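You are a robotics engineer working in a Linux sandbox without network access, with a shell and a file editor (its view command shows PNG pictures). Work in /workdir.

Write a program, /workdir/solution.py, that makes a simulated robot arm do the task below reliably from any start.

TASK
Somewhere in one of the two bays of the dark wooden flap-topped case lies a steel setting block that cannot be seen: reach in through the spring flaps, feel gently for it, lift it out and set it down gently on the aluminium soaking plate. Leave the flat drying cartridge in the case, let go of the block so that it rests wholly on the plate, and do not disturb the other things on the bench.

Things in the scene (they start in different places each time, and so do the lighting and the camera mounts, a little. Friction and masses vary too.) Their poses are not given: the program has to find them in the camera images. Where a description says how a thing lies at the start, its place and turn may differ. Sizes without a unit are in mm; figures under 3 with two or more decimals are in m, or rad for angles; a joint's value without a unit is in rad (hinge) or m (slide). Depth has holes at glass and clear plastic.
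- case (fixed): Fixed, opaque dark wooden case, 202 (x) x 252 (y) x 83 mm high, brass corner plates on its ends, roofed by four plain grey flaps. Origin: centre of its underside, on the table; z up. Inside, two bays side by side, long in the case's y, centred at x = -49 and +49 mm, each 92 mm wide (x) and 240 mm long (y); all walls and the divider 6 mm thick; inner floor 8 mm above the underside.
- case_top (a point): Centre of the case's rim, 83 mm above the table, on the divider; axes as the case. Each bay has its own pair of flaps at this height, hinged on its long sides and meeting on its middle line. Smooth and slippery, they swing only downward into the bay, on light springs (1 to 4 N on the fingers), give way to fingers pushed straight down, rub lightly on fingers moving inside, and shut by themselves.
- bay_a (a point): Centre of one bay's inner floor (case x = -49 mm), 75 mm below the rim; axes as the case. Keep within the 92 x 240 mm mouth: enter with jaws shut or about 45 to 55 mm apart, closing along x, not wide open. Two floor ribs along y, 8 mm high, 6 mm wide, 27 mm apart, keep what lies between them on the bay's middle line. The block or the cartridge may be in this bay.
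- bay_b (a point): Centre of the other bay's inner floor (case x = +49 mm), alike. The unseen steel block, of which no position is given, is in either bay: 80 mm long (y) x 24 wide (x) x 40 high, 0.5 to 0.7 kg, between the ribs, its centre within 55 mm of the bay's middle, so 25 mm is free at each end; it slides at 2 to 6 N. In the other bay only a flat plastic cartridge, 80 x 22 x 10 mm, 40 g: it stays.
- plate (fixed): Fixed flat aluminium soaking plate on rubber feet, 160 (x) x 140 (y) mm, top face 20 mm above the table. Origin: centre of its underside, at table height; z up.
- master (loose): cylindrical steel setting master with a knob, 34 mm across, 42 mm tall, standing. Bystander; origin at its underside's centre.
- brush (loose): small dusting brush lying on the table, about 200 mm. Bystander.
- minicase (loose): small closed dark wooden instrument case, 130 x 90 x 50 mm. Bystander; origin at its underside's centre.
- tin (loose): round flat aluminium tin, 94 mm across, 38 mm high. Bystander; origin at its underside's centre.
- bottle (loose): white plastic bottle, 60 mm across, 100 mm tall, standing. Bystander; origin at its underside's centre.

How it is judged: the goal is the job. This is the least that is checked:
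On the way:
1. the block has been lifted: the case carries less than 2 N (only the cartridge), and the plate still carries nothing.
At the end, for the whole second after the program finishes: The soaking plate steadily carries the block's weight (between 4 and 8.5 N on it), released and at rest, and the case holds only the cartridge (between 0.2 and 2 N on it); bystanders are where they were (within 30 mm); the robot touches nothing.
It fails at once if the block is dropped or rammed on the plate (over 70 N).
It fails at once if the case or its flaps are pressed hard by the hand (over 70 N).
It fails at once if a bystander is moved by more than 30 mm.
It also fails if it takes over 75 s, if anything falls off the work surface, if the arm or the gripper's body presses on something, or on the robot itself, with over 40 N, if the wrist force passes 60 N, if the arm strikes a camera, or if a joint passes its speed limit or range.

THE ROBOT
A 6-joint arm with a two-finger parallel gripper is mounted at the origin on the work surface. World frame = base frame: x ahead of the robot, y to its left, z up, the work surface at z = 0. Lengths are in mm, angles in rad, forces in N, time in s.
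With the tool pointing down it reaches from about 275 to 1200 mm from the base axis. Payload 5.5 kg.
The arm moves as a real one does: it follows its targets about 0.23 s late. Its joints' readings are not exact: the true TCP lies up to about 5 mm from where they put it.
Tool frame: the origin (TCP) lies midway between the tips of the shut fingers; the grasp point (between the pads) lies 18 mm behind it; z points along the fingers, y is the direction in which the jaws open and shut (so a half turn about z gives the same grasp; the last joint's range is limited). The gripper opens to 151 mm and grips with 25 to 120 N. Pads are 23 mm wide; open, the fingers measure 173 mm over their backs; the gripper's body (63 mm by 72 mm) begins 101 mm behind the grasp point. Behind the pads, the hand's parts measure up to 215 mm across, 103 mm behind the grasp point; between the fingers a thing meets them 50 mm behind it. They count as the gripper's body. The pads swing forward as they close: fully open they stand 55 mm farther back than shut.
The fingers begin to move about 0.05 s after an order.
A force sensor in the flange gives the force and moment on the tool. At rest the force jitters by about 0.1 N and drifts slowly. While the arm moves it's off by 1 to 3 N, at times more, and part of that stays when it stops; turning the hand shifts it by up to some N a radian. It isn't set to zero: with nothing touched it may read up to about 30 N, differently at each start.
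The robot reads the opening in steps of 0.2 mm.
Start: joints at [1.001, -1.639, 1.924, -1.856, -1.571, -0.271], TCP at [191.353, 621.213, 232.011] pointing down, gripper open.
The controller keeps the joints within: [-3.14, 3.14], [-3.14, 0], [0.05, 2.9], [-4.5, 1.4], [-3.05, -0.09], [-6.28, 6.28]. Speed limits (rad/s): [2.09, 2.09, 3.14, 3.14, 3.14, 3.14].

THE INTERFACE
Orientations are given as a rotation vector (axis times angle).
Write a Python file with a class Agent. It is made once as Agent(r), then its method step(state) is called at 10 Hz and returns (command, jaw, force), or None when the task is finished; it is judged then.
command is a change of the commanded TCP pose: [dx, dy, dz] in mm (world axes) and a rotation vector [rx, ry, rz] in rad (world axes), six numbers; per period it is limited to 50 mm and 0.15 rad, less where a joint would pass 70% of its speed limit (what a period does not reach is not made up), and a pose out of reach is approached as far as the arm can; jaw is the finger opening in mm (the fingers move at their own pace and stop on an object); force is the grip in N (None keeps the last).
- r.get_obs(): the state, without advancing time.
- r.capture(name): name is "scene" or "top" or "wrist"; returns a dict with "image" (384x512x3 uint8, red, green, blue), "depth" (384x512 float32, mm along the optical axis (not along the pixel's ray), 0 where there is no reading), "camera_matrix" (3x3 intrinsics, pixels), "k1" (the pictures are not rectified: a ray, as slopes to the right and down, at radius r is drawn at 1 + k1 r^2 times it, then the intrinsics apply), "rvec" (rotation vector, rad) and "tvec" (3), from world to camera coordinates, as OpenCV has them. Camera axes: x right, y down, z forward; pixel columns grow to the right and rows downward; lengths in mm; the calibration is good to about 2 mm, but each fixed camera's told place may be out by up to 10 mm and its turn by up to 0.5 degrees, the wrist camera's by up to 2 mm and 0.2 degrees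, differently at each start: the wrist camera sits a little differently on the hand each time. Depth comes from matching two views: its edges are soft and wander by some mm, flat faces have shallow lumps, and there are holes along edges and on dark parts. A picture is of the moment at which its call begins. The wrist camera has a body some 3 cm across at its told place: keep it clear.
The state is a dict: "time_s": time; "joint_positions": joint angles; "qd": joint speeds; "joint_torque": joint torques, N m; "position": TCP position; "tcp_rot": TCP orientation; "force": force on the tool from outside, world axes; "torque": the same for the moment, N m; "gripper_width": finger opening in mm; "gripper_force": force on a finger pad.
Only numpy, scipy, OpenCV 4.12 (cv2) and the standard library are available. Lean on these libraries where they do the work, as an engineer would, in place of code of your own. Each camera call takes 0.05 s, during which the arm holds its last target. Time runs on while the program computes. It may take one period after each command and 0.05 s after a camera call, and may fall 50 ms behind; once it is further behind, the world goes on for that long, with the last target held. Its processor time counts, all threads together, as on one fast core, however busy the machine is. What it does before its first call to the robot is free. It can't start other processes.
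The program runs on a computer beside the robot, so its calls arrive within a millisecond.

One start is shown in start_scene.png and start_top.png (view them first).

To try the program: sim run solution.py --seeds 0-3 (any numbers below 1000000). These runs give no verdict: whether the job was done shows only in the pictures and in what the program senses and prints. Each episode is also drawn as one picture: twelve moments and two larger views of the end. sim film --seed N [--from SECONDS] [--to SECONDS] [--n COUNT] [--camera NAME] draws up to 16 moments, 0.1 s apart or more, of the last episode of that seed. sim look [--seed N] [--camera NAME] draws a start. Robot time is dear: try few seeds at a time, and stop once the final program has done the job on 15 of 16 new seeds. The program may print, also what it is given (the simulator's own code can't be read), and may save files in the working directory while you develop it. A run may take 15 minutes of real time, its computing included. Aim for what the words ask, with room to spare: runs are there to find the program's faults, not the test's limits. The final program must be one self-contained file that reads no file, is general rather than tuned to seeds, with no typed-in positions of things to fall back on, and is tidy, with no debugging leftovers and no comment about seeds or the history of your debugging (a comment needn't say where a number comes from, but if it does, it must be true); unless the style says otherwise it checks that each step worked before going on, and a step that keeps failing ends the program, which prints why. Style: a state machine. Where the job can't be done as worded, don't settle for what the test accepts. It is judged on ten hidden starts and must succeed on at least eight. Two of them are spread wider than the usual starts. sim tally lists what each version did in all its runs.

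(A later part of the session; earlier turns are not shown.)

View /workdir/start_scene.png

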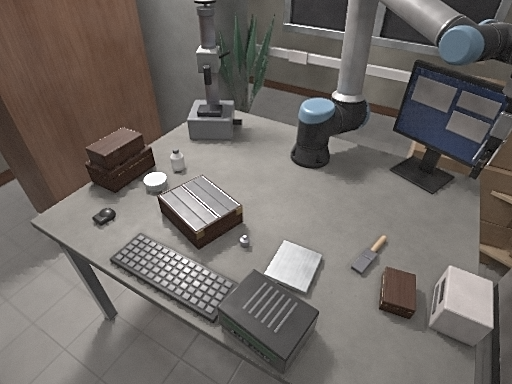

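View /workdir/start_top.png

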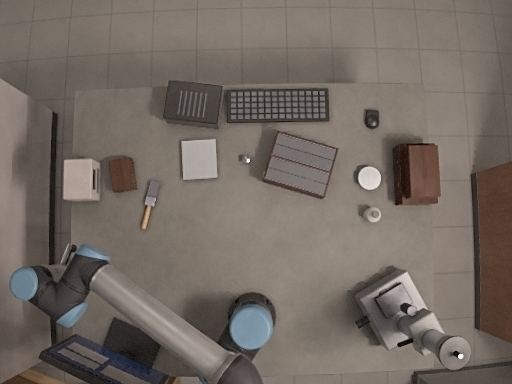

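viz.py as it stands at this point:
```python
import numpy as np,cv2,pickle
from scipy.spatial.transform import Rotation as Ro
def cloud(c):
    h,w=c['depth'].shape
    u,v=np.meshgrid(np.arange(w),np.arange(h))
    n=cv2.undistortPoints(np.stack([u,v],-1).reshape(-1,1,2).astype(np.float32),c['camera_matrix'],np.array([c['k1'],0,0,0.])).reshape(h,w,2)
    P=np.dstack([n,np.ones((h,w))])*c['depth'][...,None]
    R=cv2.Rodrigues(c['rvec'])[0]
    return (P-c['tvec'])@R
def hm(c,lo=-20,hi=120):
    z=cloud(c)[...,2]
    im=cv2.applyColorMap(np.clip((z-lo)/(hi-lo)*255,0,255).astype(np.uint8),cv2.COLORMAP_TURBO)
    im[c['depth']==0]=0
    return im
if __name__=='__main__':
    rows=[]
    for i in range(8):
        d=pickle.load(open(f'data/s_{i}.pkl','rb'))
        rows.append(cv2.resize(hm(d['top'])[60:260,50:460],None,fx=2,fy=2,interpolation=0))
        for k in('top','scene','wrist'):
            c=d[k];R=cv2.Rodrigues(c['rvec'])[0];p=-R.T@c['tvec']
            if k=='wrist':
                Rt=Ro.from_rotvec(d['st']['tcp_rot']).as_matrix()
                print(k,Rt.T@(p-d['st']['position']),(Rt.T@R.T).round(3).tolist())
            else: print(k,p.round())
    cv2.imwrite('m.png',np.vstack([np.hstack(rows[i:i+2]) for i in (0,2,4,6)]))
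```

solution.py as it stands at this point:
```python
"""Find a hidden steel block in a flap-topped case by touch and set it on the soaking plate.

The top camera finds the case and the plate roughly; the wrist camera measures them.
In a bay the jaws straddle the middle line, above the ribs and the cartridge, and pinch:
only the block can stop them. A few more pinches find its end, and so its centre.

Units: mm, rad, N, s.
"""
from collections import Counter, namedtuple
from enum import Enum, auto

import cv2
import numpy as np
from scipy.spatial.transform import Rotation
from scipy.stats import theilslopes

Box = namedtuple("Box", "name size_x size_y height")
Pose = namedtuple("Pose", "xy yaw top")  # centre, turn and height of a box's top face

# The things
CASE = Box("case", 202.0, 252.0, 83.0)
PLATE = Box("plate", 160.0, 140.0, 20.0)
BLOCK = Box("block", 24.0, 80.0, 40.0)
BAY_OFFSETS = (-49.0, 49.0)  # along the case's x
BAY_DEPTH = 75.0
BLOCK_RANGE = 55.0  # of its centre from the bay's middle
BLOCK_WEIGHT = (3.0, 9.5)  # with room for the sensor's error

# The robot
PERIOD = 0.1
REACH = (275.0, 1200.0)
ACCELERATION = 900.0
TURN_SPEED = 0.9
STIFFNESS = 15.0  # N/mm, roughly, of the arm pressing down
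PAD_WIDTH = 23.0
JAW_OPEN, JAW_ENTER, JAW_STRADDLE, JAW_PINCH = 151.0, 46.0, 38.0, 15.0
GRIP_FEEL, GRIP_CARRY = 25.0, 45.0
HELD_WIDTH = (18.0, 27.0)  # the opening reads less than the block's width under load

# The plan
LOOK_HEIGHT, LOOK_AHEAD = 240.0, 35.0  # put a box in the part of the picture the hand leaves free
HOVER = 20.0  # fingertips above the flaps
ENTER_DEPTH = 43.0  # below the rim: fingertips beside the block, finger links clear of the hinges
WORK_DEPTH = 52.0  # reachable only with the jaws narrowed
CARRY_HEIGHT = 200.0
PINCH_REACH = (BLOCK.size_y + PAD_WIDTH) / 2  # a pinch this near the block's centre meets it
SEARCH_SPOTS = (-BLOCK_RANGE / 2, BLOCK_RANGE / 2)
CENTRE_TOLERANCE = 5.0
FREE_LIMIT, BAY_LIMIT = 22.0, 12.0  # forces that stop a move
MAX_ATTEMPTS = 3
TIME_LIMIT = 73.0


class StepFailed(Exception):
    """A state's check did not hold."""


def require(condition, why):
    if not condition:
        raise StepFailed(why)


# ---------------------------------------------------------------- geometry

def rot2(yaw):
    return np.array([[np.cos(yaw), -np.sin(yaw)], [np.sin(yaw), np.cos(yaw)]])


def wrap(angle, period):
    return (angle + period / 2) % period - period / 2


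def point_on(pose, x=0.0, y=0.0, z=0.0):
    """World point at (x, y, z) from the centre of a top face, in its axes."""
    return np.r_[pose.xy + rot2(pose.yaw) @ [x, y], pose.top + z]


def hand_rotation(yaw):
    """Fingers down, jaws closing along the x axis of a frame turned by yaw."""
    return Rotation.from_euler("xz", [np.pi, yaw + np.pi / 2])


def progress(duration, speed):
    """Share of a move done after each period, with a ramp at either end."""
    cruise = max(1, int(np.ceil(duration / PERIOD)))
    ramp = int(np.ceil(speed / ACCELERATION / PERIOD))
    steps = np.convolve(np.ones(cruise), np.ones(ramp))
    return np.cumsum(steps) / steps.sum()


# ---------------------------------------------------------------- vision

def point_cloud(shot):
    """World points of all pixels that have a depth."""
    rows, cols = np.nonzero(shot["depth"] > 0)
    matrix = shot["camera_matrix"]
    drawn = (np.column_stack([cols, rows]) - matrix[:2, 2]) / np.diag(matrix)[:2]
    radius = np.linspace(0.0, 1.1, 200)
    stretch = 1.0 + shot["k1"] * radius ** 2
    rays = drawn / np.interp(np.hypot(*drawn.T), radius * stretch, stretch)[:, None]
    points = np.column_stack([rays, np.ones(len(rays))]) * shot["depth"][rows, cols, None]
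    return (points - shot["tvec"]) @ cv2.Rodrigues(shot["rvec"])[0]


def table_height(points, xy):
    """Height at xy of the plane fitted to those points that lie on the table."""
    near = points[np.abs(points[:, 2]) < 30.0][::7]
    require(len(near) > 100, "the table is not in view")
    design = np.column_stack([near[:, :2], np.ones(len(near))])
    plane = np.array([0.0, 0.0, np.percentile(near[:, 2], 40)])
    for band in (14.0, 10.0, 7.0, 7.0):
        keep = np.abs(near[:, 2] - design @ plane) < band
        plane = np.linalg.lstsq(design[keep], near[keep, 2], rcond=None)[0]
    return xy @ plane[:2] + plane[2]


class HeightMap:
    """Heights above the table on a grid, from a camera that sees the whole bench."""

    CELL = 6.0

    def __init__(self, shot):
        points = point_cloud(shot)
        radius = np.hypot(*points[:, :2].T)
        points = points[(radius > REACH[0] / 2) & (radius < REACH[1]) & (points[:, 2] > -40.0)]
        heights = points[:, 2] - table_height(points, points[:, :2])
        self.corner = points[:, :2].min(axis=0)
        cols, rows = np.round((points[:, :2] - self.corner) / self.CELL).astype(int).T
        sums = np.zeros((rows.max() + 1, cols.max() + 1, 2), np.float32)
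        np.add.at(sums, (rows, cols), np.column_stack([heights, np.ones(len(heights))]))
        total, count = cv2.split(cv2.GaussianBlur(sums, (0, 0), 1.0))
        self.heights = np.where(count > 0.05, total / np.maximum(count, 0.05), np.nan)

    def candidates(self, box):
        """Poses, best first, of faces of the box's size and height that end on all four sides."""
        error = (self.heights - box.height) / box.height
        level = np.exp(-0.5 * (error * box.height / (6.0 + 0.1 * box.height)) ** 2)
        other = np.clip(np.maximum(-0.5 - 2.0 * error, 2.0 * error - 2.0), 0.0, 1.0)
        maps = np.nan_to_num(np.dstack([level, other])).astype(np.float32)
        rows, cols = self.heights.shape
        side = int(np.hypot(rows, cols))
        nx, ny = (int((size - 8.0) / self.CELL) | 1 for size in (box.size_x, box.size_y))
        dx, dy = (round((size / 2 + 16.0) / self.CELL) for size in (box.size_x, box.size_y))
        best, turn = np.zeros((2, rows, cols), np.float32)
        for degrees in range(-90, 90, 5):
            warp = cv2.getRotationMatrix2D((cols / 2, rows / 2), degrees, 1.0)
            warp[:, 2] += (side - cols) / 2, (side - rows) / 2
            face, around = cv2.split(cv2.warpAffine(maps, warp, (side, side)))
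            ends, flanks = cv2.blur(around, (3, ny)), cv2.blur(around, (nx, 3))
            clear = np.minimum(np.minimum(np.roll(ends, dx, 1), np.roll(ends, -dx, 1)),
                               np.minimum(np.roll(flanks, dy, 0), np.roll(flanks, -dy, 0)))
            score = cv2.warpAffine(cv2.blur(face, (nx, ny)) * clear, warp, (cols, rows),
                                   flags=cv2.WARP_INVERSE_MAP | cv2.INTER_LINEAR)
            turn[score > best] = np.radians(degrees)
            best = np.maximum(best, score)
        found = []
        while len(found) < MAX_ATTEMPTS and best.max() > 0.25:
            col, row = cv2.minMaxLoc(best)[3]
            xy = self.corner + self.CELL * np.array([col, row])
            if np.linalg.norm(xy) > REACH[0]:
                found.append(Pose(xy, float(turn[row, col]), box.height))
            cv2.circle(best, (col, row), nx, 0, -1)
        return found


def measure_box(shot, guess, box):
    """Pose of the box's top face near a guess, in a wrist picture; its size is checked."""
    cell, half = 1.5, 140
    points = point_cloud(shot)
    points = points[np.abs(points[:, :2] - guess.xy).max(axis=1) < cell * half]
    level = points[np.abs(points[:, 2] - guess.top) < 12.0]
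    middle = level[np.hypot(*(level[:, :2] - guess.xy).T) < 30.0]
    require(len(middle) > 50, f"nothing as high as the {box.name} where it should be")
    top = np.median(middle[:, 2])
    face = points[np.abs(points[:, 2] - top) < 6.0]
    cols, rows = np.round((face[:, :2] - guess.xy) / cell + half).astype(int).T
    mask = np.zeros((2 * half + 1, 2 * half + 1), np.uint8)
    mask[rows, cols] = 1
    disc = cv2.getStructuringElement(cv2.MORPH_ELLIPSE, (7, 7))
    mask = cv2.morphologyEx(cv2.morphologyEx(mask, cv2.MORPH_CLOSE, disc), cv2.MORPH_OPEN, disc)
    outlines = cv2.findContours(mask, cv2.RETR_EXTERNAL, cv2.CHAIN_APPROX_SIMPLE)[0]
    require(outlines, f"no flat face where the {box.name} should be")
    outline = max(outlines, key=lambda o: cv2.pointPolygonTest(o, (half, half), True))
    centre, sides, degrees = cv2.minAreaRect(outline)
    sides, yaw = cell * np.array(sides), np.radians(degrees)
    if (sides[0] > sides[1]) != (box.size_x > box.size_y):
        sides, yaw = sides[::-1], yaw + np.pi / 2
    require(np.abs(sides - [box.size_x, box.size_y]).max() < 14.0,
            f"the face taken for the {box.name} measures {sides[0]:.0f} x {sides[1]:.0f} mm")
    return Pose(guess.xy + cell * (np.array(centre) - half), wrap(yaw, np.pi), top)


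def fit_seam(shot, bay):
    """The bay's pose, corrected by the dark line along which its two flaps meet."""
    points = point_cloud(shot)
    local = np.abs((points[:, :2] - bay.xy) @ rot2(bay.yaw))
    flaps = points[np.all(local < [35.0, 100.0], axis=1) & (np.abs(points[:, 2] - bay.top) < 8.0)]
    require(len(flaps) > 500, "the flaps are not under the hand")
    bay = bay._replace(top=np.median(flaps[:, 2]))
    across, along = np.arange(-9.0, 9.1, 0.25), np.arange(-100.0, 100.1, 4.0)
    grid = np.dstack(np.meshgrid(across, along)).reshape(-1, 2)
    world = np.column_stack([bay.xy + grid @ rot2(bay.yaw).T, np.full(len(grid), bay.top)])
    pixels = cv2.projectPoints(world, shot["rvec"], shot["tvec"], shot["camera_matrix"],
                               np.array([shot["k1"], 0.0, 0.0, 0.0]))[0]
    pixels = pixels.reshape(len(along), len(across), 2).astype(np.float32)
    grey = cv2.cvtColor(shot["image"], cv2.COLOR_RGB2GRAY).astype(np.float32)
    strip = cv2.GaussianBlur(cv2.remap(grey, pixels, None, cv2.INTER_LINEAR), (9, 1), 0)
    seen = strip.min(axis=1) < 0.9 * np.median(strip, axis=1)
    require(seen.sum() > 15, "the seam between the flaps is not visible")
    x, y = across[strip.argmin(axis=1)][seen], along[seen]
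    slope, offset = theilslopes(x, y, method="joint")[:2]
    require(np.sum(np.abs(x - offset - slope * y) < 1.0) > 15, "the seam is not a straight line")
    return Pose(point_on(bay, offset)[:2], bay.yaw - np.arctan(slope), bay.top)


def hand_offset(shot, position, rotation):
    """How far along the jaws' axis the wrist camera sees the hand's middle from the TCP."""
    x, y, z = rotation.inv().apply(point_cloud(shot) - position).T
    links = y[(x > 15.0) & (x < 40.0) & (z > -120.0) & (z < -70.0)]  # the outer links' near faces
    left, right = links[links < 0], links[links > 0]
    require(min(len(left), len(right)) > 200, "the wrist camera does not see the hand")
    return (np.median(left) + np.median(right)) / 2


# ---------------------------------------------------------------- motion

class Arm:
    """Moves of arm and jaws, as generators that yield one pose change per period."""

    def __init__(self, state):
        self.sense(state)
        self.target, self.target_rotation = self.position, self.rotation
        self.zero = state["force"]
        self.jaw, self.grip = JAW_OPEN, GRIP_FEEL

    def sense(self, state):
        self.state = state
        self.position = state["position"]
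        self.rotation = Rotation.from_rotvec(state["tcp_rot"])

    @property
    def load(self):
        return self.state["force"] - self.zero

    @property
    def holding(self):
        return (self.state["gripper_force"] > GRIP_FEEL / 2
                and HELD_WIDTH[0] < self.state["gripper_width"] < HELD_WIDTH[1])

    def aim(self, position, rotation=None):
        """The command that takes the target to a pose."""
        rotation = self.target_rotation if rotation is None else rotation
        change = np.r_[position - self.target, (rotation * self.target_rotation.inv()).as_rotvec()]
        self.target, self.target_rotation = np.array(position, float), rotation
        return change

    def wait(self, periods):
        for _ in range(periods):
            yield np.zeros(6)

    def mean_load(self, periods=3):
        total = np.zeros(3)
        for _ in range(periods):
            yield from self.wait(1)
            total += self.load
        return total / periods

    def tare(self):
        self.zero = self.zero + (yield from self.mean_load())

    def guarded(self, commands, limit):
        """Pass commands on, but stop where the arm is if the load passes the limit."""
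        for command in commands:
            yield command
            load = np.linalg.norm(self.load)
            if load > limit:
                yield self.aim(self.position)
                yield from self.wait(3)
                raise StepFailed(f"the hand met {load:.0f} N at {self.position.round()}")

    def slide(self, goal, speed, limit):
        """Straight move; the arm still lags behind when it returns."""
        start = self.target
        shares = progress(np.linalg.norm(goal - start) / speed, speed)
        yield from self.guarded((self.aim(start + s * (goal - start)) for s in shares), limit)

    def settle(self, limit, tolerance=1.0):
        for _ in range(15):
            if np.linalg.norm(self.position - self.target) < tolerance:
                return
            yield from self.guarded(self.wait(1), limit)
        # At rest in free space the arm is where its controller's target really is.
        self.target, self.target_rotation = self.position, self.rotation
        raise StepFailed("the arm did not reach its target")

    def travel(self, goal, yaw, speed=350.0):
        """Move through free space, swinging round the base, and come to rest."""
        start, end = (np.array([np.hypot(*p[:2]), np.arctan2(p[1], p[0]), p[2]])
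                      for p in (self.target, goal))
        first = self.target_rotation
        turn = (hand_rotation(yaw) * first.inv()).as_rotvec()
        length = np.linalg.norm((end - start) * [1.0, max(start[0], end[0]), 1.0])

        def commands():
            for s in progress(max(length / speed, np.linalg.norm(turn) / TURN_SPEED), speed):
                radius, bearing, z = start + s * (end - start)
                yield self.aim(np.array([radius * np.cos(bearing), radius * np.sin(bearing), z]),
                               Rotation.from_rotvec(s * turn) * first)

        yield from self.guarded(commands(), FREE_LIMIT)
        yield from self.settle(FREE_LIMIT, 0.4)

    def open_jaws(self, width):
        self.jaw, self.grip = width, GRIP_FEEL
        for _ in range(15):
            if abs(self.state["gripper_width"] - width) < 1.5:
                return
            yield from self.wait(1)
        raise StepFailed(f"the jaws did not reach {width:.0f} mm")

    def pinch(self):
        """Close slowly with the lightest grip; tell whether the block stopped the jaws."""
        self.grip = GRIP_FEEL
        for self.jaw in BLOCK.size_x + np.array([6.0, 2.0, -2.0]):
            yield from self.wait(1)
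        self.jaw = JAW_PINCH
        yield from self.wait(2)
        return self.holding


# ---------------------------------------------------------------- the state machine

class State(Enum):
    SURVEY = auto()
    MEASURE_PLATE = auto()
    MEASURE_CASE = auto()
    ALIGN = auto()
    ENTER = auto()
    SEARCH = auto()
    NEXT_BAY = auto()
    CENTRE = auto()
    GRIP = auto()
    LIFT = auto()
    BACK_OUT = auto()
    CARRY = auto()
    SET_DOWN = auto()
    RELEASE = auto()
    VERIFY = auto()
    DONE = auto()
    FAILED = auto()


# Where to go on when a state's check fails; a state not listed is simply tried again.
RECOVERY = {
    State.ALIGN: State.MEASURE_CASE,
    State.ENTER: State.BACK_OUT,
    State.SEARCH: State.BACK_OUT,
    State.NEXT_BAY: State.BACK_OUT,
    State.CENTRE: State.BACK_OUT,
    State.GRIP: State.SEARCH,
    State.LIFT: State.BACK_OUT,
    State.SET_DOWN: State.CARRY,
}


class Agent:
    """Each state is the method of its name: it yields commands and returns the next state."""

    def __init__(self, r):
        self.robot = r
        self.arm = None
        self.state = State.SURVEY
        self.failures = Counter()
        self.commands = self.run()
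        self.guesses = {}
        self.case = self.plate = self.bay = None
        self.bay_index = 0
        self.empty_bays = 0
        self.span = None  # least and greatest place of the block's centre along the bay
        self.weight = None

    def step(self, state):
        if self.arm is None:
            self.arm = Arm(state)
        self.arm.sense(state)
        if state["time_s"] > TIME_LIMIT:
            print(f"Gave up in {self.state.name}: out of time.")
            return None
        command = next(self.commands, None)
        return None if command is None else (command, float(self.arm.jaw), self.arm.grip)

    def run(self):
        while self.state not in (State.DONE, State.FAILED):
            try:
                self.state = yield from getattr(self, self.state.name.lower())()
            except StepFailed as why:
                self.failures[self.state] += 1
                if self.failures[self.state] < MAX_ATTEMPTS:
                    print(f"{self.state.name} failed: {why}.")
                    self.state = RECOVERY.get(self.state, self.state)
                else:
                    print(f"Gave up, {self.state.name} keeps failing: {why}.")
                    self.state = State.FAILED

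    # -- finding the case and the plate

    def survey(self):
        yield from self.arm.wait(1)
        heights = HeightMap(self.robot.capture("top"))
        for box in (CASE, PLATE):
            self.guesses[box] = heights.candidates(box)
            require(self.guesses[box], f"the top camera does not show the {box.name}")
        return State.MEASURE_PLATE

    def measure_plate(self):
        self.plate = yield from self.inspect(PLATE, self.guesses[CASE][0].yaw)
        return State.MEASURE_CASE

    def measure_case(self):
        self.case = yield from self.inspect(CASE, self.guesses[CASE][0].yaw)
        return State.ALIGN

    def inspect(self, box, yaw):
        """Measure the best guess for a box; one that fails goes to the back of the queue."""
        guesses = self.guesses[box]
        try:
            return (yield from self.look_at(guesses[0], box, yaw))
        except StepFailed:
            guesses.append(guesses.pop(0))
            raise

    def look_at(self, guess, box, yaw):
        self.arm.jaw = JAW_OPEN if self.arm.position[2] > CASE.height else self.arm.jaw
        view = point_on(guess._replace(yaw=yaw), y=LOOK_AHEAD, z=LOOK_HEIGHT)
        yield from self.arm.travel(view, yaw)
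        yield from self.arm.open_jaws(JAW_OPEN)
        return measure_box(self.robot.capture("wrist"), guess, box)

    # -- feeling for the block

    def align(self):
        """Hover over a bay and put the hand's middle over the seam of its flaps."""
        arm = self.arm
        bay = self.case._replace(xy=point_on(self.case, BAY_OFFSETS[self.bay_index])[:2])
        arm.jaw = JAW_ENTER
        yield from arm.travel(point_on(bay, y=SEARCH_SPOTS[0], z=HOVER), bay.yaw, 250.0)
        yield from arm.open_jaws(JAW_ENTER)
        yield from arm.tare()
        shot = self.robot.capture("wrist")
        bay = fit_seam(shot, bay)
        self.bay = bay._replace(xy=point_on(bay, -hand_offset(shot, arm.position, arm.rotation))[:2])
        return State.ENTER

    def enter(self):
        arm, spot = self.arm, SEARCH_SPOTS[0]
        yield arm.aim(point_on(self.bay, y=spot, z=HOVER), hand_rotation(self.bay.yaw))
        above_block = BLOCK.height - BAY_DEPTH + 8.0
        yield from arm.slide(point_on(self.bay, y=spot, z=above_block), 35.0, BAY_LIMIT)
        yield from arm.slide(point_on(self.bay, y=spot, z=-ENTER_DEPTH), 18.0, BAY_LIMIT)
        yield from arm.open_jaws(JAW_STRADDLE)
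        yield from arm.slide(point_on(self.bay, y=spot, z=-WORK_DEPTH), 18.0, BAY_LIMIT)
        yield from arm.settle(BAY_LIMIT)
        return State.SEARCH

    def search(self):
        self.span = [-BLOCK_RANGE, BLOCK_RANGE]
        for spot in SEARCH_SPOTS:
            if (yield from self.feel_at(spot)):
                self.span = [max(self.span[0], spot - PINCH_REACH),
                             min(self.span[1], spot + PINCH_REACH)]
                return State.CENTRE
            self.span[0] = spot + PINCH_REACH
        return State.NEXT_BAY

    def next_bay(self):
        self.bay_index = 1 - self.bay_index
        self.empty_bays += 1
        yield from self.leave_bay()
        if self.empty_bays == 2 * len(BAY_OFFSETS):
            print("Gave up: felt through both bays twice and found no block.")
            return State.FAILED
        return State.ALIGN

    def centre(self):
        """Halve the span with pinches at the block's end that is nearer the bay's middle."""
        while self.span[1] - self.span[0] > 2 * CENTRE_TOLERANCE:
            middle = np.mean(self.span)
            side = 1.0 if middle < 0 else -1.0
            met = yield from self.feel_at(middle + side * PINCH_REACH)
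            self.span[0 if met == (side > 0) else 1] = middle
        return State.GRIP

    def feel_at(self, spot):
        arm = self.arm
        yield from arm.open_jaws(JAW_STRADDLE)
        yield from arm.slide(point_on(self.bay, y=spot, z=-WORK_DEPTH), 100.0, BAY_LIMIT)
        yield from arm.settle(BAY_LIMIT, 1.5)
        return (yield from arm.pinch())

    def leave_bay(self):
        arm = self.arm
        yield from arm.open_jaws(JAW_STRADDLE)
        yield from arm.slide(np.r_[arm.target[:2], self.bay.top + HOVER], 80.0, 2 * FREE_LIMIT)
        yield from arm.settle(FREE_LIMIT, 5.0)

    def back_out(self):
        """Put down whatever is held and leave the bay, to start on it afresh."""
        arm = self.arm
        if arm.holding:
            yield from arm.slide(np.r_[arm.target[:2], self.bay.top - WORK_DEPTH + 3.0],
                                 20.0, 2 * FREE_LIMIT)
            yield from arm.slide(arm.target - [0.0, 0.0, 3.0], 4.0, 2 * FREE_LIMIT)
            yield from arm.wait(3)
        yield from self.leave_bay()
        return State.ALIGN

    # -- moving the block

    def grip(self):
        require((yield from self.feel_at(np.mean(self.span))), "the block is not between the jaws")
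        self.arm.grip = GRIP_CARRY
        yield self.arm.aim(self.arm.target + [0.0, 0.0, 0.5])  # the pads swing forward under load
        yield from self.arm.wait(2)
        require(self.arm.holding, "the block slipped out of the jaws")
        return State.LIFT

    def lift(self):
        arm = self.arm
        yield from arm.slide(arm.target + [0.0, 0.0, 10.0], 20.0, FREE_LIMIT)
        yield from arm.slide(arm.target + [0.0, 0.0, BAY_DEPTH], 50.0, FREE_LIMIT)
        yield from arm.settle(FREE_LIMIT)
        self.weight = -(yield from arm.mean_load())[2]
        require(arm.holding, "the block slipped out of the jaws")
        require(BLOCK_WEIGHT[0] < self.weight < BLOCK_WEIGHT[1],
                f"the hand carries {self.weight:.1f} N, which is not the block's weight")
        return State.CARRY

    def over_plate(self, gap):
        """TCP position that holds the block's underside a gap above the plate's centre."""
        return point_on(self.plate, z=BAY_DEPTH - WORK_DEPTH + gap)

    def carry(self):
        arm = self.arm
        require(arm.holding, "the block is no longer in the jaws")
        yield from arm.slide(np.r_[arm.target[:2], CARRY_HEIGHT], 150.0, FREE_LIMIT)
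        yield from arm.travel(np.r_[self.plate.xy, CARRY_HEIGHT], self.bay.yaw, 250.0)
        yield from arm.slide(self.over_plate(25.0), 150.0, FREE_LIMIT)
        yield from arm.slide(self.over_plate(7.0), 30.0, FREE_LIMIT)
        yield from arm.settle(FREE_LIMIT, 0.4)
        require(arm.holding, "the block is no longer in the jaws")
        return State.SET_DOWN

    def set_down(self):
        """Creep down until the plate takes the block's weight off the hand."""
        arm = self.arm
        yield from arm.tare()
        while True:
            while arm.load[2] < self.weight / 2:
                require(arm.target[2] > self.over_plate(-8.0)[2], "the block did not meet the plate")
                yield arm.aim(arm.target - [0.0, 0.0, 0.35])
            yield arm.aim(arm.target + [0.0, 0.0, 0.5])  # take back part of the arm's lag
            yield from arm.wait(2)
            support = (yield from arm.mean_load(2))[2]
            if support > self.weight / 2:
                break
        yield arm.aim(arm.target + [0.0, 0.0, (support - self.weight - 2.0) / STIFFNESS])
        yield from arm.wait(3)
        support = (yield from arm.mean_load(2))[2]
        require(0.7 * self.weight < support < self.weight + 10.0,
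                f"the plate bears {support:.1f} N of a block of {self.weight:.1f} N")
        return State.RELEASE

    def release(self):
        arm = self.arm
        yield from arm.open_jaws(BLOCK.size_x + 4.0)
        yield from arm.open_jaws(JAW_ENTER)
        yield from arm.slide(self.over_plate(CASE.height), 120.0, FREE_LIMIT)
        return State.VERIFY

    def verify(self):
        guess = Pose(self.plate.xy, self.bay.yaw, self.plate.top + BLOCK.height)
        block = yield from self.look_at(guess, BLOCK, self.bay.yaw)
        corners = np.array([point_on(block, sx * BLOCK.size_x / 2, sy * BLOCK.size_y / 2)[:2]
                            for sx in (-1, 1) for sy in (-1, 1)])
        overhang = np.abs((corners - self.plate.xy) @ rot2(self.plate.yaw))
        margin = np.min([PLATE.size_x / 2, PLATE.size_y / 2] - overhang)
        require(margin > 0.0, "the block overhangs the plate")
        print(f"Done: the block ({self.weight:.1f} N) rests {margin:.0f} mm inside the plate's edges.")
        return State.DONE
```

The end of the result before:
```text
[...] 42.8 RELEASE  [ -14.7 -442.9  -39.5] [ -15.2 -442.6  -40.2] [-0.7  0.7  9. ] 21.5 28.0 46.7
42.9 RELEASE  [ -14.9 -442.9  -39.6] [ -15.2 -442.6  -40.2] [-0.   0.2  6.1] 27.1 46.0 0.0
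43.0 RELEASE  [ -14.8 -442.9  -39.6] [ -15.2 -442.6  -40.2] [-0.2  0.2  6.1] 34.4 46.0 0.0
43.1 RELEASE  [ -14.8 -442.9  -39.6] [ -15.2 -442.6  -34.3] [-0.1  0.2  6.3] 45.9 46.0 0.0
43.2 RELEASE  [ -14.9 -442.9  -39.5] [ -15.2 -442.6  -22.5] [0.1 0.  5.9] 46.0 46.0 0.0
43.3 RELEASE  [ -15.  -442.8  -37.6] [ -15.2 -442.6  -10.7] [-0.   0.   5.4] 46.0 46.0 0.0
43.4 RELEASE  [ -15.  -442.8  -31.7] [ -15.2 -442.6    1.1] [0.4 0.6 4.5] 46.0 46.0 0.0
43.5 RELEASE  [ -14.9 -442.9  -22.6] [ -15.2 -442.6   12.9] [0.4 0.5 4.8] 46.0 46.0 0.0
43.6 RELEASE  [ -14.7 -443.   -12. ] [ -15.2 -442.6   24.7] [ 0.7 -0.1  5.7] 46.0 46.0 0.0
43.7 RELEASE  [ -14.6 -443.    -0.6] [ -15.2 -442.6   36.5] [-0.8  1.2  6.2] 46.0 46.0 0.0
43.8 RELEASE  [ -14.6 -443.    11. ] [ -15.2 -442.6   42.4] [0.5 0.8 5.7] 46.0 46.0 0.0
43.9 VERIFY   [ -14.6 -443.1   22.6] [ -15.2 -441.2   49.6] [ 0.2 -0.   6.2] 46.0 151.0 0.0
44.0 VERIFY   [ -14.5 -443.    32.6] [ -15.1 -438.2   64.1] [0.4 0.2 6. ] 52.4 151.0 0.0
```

```bash
cd /workdir; python3 - <<'E'
s=open('solution.py').read()
def rep(a,b):
    global s
    assert s.count(a)==1,a
    s=s.replace(a,b)
def between(a,b,new):
    global s
    i=s.index(a); j=s.index(b,i); s=s[:i]+new+s[j:]
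between('def table_height','class HeightMap','''def above_table(points):
    """Heights of points above the plane fitted to those that lie on the table."""
    near = points[np.abs(points[:, 2]) < 30.0][::7]
    require(len(near) > 100, "the table is not in view")
    design = np.column_stack([near[:, :2], np.ones(len(near))])
    plane = np.array([0.0, 0.0, np.percentile(near[:, 2], 40)])
    for band in (14.0, 10.0, 7.0, 7.0):
        keep = np.abs(near[:, 2] - design @ plane) < band
        plane = np.linalg.lstsq(design[keep], near[keep, 2], rcond=None)[0]
    return points[:, 2] - points[:, :2] @ plane[:2] - plane[2]


''')
rep('heights = points[:, 2] - table_height(points, points[:, :2])','heights = above_table(points)')
between('        error = (self.heights','        maps =','''        level = np.exp(-0.5 * ((self.heights - box.height) / (6.0 + 0.1 * box.height)) ** 2)
        other = np.interp(self.heights / box.height, [0.25, 0.75, 2.0, 2.5], [1.0, 0.0, 0.0, 1.0])
''')
rep('def measure_box(','''def outlines_of(mask):
    return cv2.findContours(mask, cv2.RETR_EXTERNAL, cv2.CHAIN_APPROX_SIMPLE)[0]


def disc(diameter):
    return cv2.getStructuringElement(cv2.MORPH_ELLIPSE, (int(diameter) | 1,) * 2)


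def measure_box(''')
between('    disc = cv2.getS','    require(outlines,','''    # Fill the holes in the depth, then cut off any neighbour of the same height.
    mask = cv2.morphologyEx(mask, cv2.MORPH_CLOSE, disc(10.0 / cell))
    cv2.drawContours(mask, outlines_of(mask), -1, 1, cv2.FILLED)
    mask = cv2.morphologyEx(mask, cv2.MORPH_OPEN, disc(0.35 * min(box.size_x, box.size_y) / cell))
    outlines = outlines_of(mask)
''')
rep('''    return Pose(guess.xy + cell * (np.array(centre) - half), wrap(yaw, np.pi), top)''',
'''    yaw = guess.yaw + wrap(yaw - guess.yaw, np.pi)
    return Pose(guess.xy + cell * (np.array(centre) - half), yaw, top)''')
between('    def settle(','    def travel','''    def settle(self, limit, creep=0.5):
        """Wait until the arm is at its target and moves less than creep in a period."""
        for _ in range(15):
            before = self.position
            yield from self.guarded(self.wait(1), limit)
            if (np.linalg.norm(self.position - before) < creep
                    and np.linalg.norm(self.position - self.target) < creep + 2.0):
                return
        # The controller has cut a move short, so its target is where the arm now rests.
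        self.target, self.target_rotation = self.position, self.rotation
        raise StepFailed("the arm did not reach its target")

''')
rep('yield from self.settle(FREE_LIMIT, 0.4)','yield from self.settle(FREE_LIMIT)')
rep('yield from arm.settle(FREE_LIMIT, 0.4)','yield from arm.settle(FREE_LIMIT)')
rep('''        yield from arm.settle(BAY_LIMIT)
        return State.SEARCH''','''        yield from arm.settle(BAY_LIMIT, 1.0)
        return State.SEARCH''')
between('        for self.jaw in','\n\n# ---','''        for width in (BLOCK.size_x + 6.0, BLOCK.size_x + 2.0, BLOCK.size_x - 2.0, JAW_PINCH):
            self.jaw = width
            yield from self.wait(1)
        yield from self.wait(1)
        require(self.state["gripper_width"] < HELD_WIDTH[1], "something wide stopped the jaws")
        return self.state["gripper_force"] > GRIP_FEEL / 2
''')
rep("        self.arm.jaw = JAW_OPEN if self.arm.position[2] > CASE.height else self.arm.jaw\n","        self.arm.jaw = JAW_OPEN\n")
between('    def back_out','    # -- moving','''    def back_out(self):
        """Leave the bay, to start on it afresh."""
        yield from self.leave_bay()
        return State.ALIGN

''')
rep('''    State.LIFT: State.BACK_OUT,
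''','')
rep('''        yield from arm.slide(arm.target + [0.0, 0.0, 10.0], 20.0, FREE_LIMIT)
        yield from arm.slide(arm.target + [0.0, 0.0, BAY_DEPTH], 50.0, FREE_LIMIT)
''','''        if not arm.holding:
            return State.BACK_OUT
        yield from arm.slide(arm.target + [0.0, 0.0, 10.0], 20.0, FREE_LIMIT)  # clear of the ribs
        clear_of_flaps = self.bay.top + BAY_DEPTH - WORK_DEPTH + 10.0
        yield from arm.slide(np.r_[arm.target[:2], clear_of_flaps], 50.0, FREE_LIMIT)
''')
rep('''        yield from arm.slide(self.over_plate(CASE.height), 120.0, FREE_LIMIT)
''','''        yield from arm.slide(np.r_[arm.target[:2], CARRY_HEIGHT], 150.0, FREE_LIMIT)
''')
rep("80.0, 2 * FREE_LIMIT)","80.0, FREE_LIMIT)")
rep('''        overhang = np.abs((corners - self.plate.xy) @ rot2(self.plate.yaw))
        margin = np.min([PLATE.size_x / 2, PLATE.size_y / 2] - overhang)''','''        extent = np.abs((corners - self.plate.xy) @ rot2(self.plate.yaw))
        margin = np.min([PLATE.size_x / 2, PLATE.size_y / 2] - extent)''')
rep("        self.bay_index = 0\n        self.empty_bays = 0\n","        self.bay_index = 0\n        self.empty_bays = 0\n")
rep("if self.empty_bays == 2 *","if self.empty_bays >= 2 *")
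open('solution.py','w').write(s)
E
cat > off.py <<'E'
import pickle,numpy as np,glob,time
from solution import *
for i in range(8):
    d=pickle.load(open(f'data/s_{i}.pkl','rb')); h=HeightMap(d['top'])
    print(i,[[(p.xy.round().tolist(),round(np.degrees(p.yaw))) for p in h.candidates(b)] for b in (CASE,PLATE)])
for f in glob.glob('data/r_*.pkl'):
    sh=pickle.load(open(f,'rb'))['shots']; h=HeightMap(sh[0][1])
    t=time.process_time(); p=measure_box(sh[1][1],h.candidates(PLATE)[0],PLATE); c=measure_box(sh[2][1],h.candidates(CASE)[0],CASE)
    b=measure_box(sh[-1][1],Pose(p.xy,c.yaw,p.top+40),BLOCK)
    print(f,[(q.xy.round(1).tolist(),round(np.degrees(q.yaw),1)) for q in (p,c,b)])
E
python3 off.py; cat solution.py devtail.py > dev.py; sim run dev.py --seeds 10-13
```

```text
0 [[([570.0, 152.0], -25)], [([648.0, -238.0], 10), ([852.0, -238.0], -55), ([852.0, -70.0], 50)]]
1 [[([575.0, 156.0], -15)], [([479.0, -282.0], -40), ([863.0, -180.0], -50), ([857.0, -0.0], 45)]]
2 [[([550.0, -149.0], 5)], [([568.0, 271.0], -25), ([844.0, -41.0], 50), ([850.0, -233.0], -45)]]
3 [[([598.0, -172.0], 5)], [([604.0, 260.0], 5), ([832.0, -214.0], -55), ([838.0, -58.0], -55)]]
4 [[([487.0, 326.0], 20)], [([517.0, -244.0], -25), ([829.0, -250.0], -60), ([835.0, 8.0], -40)]]
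5 [[([502.0, -215.0], -20)], [([484.0, 187.0], 0), ([844.0, -185.0], -55), ([850.0, -23.0], -40)]]
6 [[([515.0, 68.0], -5), ([857.0, 200.0], -35)], [([491.0, -208.0], -10), ([839.0, -28.0], 50), ([845.0, -214.0], 55)]]
7 [[([523.0, -97.0], 10)], [([541.0, 317.0], 15), ([853.0, -253.0], 50), ([847.0, -73.0], -50)]]
data/r_2372.pkl [([606.2, 237.9], np.float64(-5.3)), ([599.1, -187.3], np.float64(5.8)), ([603.1, 235.1], np.float64(4.3))]
data/r_99400.pkl [([465.5, -283.4], np.float64(-45.8)), ([557.3, 150.9], np.float64(-16.6)), ([466.7, -282.9], np.float64(-15.9))]
data/r_8053.pkl [([638.3, -239.9], np.float64(9.5)), ([555.0, 149.9], np.float64(-23.8)), ([637.4, -239.4], np.float64(-23.6))]
seed 10: ran (44.86 s, 0.36 s of it while the program computed)
  peaks (forces smoothed over 0.04 s; joint_speed as a share of its limit): {'wrist_N': 9.97, 'joint_speed': 0.26}
  printed:
       plate xy [ 543.3 -259.1] yaw 13.5 top 17.3 guess err [-1.  0.]
       case xy [466.3 174.5] yaw -11.5 top 80.3 guess err [ -6. -10.]
       seam dx 1.75 dyaw 0.00 dz -0.2
       pinch 0 y -27.5 False w 14.9 gf 0.5 F [0.3 0.1] 0.1
       pinch 0 y 27.5 False w 14.9 gf 0.5 F [0.1 0.2] -0.5
       seam dx 1.50 dyaw 0.00 dz -0.3
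       pinch 1 y -27.5 False w 14.9 gf 0.5 F [ 0.4 -0.3] 0.9
       pinch 1 y 27.5 True w 22.8 gf 25.7 F [-0.7 -1.1] 4.5
       pinch 1 y -12.0 True w 22.6 gf 25.9 F [-1.3 -0.2] 5.5
       pinch 1 y -19.8 True w 21.7 gf 25.7 F [-1.9 -0.1] 5.6
       pinch 1 y 27.9 True w 22.8 gf 25.7 F [-0.4 -0.8] 4.4
       block xy [ 539.9 -257. ] yaw -12.3 top 56.9 guess err [-3.  2.]
    Done: the block (5.8 N) rests 26 mm inside the plate's edges.
       SURVEY@0.0 MEASURE_PLATE@0.1 MEASURE_CASE@4.5 ALIGN@7.0 ENTER@9.1 SEARCH@12.6 NEXT_BAY@15.2 ALIGN@16.6 ENTER@18.2 SEARCH@21.6 CENTRE@24.2 GRIP@27.0 LIFT@29.0 CARRY@31.8 SET_DOWN@37.3 RELEASE@40.8 VERIFY@42.3 DONE@43.5
       peaks SEARCH:4 CENTRE:6 GRIP:6 LIFT:6 CARRY:7 SET_DOWN:10 RELEASE:9 VERIFY:7 DONE:5
       span [24.  31.8] com offset -0.7 contact gap 0.2 support 8.9
       /workdir/data/r_5176.pkl
seed 11: ran (46.09 s, 0.39 s of it while the program computed)
  peaks (forces smoothed over 0.04 s; joint_speed as a share of its limit): {'wrist_N': 9.71, 'joint_speed': 0.28}
  printed:
       plate xy [ 470.9 -290.1] yaw -39.3 top 17.8 guess err [22.  3.]
       case xy [496.6 300.5] yaw 4.3 top 81.0 guess err [12. -6.]
       seam dx 1.00 dyaw 0.00 dz -0.4
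       pinch 0 y -27.5 False w 14.9 gf 0.5 F [-0.1 -0.3] 0.1
       pinch 0 y 27.5 False w 14.9 gf 0.5 F [ 0.  -0.8] 0.0
       seam dx 1.25 dyaw 0.00 dz -0.4
       pinch 1 y -27.5 True w 22.8 gf 25.8 F [-1.1 -0.5] 4.4
       pinch 1 y 36.0 False w 14.9 gf 0.5 F [-0.1 -0.8] 0.1
       pinch 1 y 16.2 True w 22.6 gf 25.9 F [-1.2 -0.1] 4.4
       pinch 1 y 26.1 True w 22.0 gf 25.8 F [-2. -2.] 5.5
       pinch 1 y -20.4 True w 22.8 gf 25.9 F [-0.4 -0.2] 4.4
       block xy [ 471.7 -290.8] yaw 5.2 top 57.5 guess err [ 1. -1.]
    Done: the block (6.6 N) rests 33 mm inside the plate's edges.
       SURVEY@0.0 MEASURE_PLATE@0.1 MEASURE_CASE@4.8 ALIGN@7.8 ENTER@9.9 SEARCH@13.4 NEXT_BAY@16.0 ALIGN@17.4 ENTER@19.0 SEARCH@22.4 CENTRE@23.2 GRIP@27.7 LIFT@29.7 CARRY@32.5 SET_DOWN@38.6 RELEASE@42.0 VERIFY@43.5 DONE@44.7
       peaks SEARCH:5 CENTRE:6 GRIP:6 LIFT:7 CARRY:8 SET_DOWN:10 RELEASE:10 VERIFY:7 DONE:6
       span [-25.4 -15.5] com offset -2.1 contact gap 0.4 support 10.2
       /workdir/data/r_87818.pkl
seed 12: ran (33.6 s, 0.25 s of it while the program computed)
  peaks (forces smoothed over 0.04 s; joint_speed as a share of its limit): {'wrist_N': 12.1, 'joint_speed': 0.29}
  printed:
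       plate xy [533.9 286.6] yaw -6.8 top 18.4 guess err [ -8. -11.]
       case xy [ 584.  -121.6] yaw 11.9 top 80.9 guess err [-12.   1.]
       seam dx 2.00 dyaw 0.16 dz 0.9
       pinch 0 y -27.5 True w 22.6 gf 25.9 F [-0.6  1. ] 4.8
       pinch 0 y 36.0 False w 14.9 gf 0.5 F [-0.  -0.1] -0.3
       pinch 0 y 16.2 False w 14.9 gf 0.5 F [-0.   0.3] -0.1
       pinch 0 y 6.4 False w 14.9 gf 0.5 F [0.  0.5] -0.3
       pinch 0 y -50.1 True w 22.6 gf 25.8 F [-0.7  2.4] 5.2
       block xy [532.7 281.2] yaw 13.6 top 58.0 guess err [-1. -5.]
    Done: the block (6.1 N) rests 23 mm inside the plate's edges.
       SURVEY@0.0 MEASURE_PLATE@0.1 MEASURE_CASE@2.7 ALIGN@5.0 ENTER@7.1 SEARCH@10.6 CENTRE@11.3 GRIP@15.8 LIFT@17.9 CARRY@20.8 SET_DOWN@26.2 RELEASE@29.6 VERIFY@31.1 DONE@32.2
       peaks SEARCH:6 CENTRE:5 GRIP:7 LIFT:7 CARRY:8 SET_DOWN:13 RELEASE:8 VERIFY:7 DONE:5
       span [-55.  -45.1] com offset -4.7 contact gap 1.0 support 7.7
       /workdir/data/r_6233.pkl
seed 13: ran (33.39 s, 0.24 s of it while the program computed)
  peaks (forces smoothed over 0.04 s; joint_speed as a share of its limit): {'wrist_N': 11.63, 'joint_speed': 0.3}
  printed:
       plate xy [458.7 255. ] yaw 2.5 top 16.9 guess err [-21.  -5.]
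       case xy [ 563.1 -159. ] yaw 14.9 top 79.3 guess err [-18.   1.]
       seam dx -0.12 dyaw 0.43 dz 1.7
       pinch 0 y -27.5 True w 22.8 gf 25.8 F [-0.8  0.8] 4.7
       pinch 0 y 36.0 False w 14.9 gf 0.5 F [ 0.1 -0.3] 0.7
       pinch 0 y 16.2 True w 22.6 gf 25.8 F [-0.9  1.4] 5.6
       pinch 0 y 26.1 True w 21.8 gf 25.8 F [-1.3  1.1] 5.5
       pinch 0 y -20.4 True w 22.8 gf 25.7 F [0.3 2.4] 5.0
       block xy [459.8 252.4] yaw 14.5 top 56.3 guess err [ 1. -3.]
    Done: the block (6.8 N) rests 26 mm inside the plate's edges.
       SURVEY@0.0 MEASURE_PLATE@0.1 MEASURE_CASE@2.7 ALIGN@5.0 ENTER@7.2 SEARCH@10.6 CENTRE@11.4 GRIP@15.9 LIFT@17.9 CARRY@20.7 SET_DOWN@26.3 RELEASE@29.3 VERIFY@30.8 DONE@32.0
       peaks MEASURE_PLATE:5 MEASURE_CASE:5 SEARCH:5 CENTRE:6 GRIP:7 LIFT:8 CARRY:9 SET_DOWN:10 RELEASE:10 VERIFY:7 DONE:6
       span [-25.4 -15.5] com offset -7.0 contact gap 1.8 support 10.0
       /workdir/data/r_96199.pkl
seed 10 drawn, picture: /workdir/pics/film_20_10.png
seed 11 drawn, picture: /workdir/pics/film_20_11.png
seed 12 drawn, picture: /workdir/pics/film_20_12.png
seed 13 drawn, picture: /workdir/pics/film_20_13.png
4 run
```

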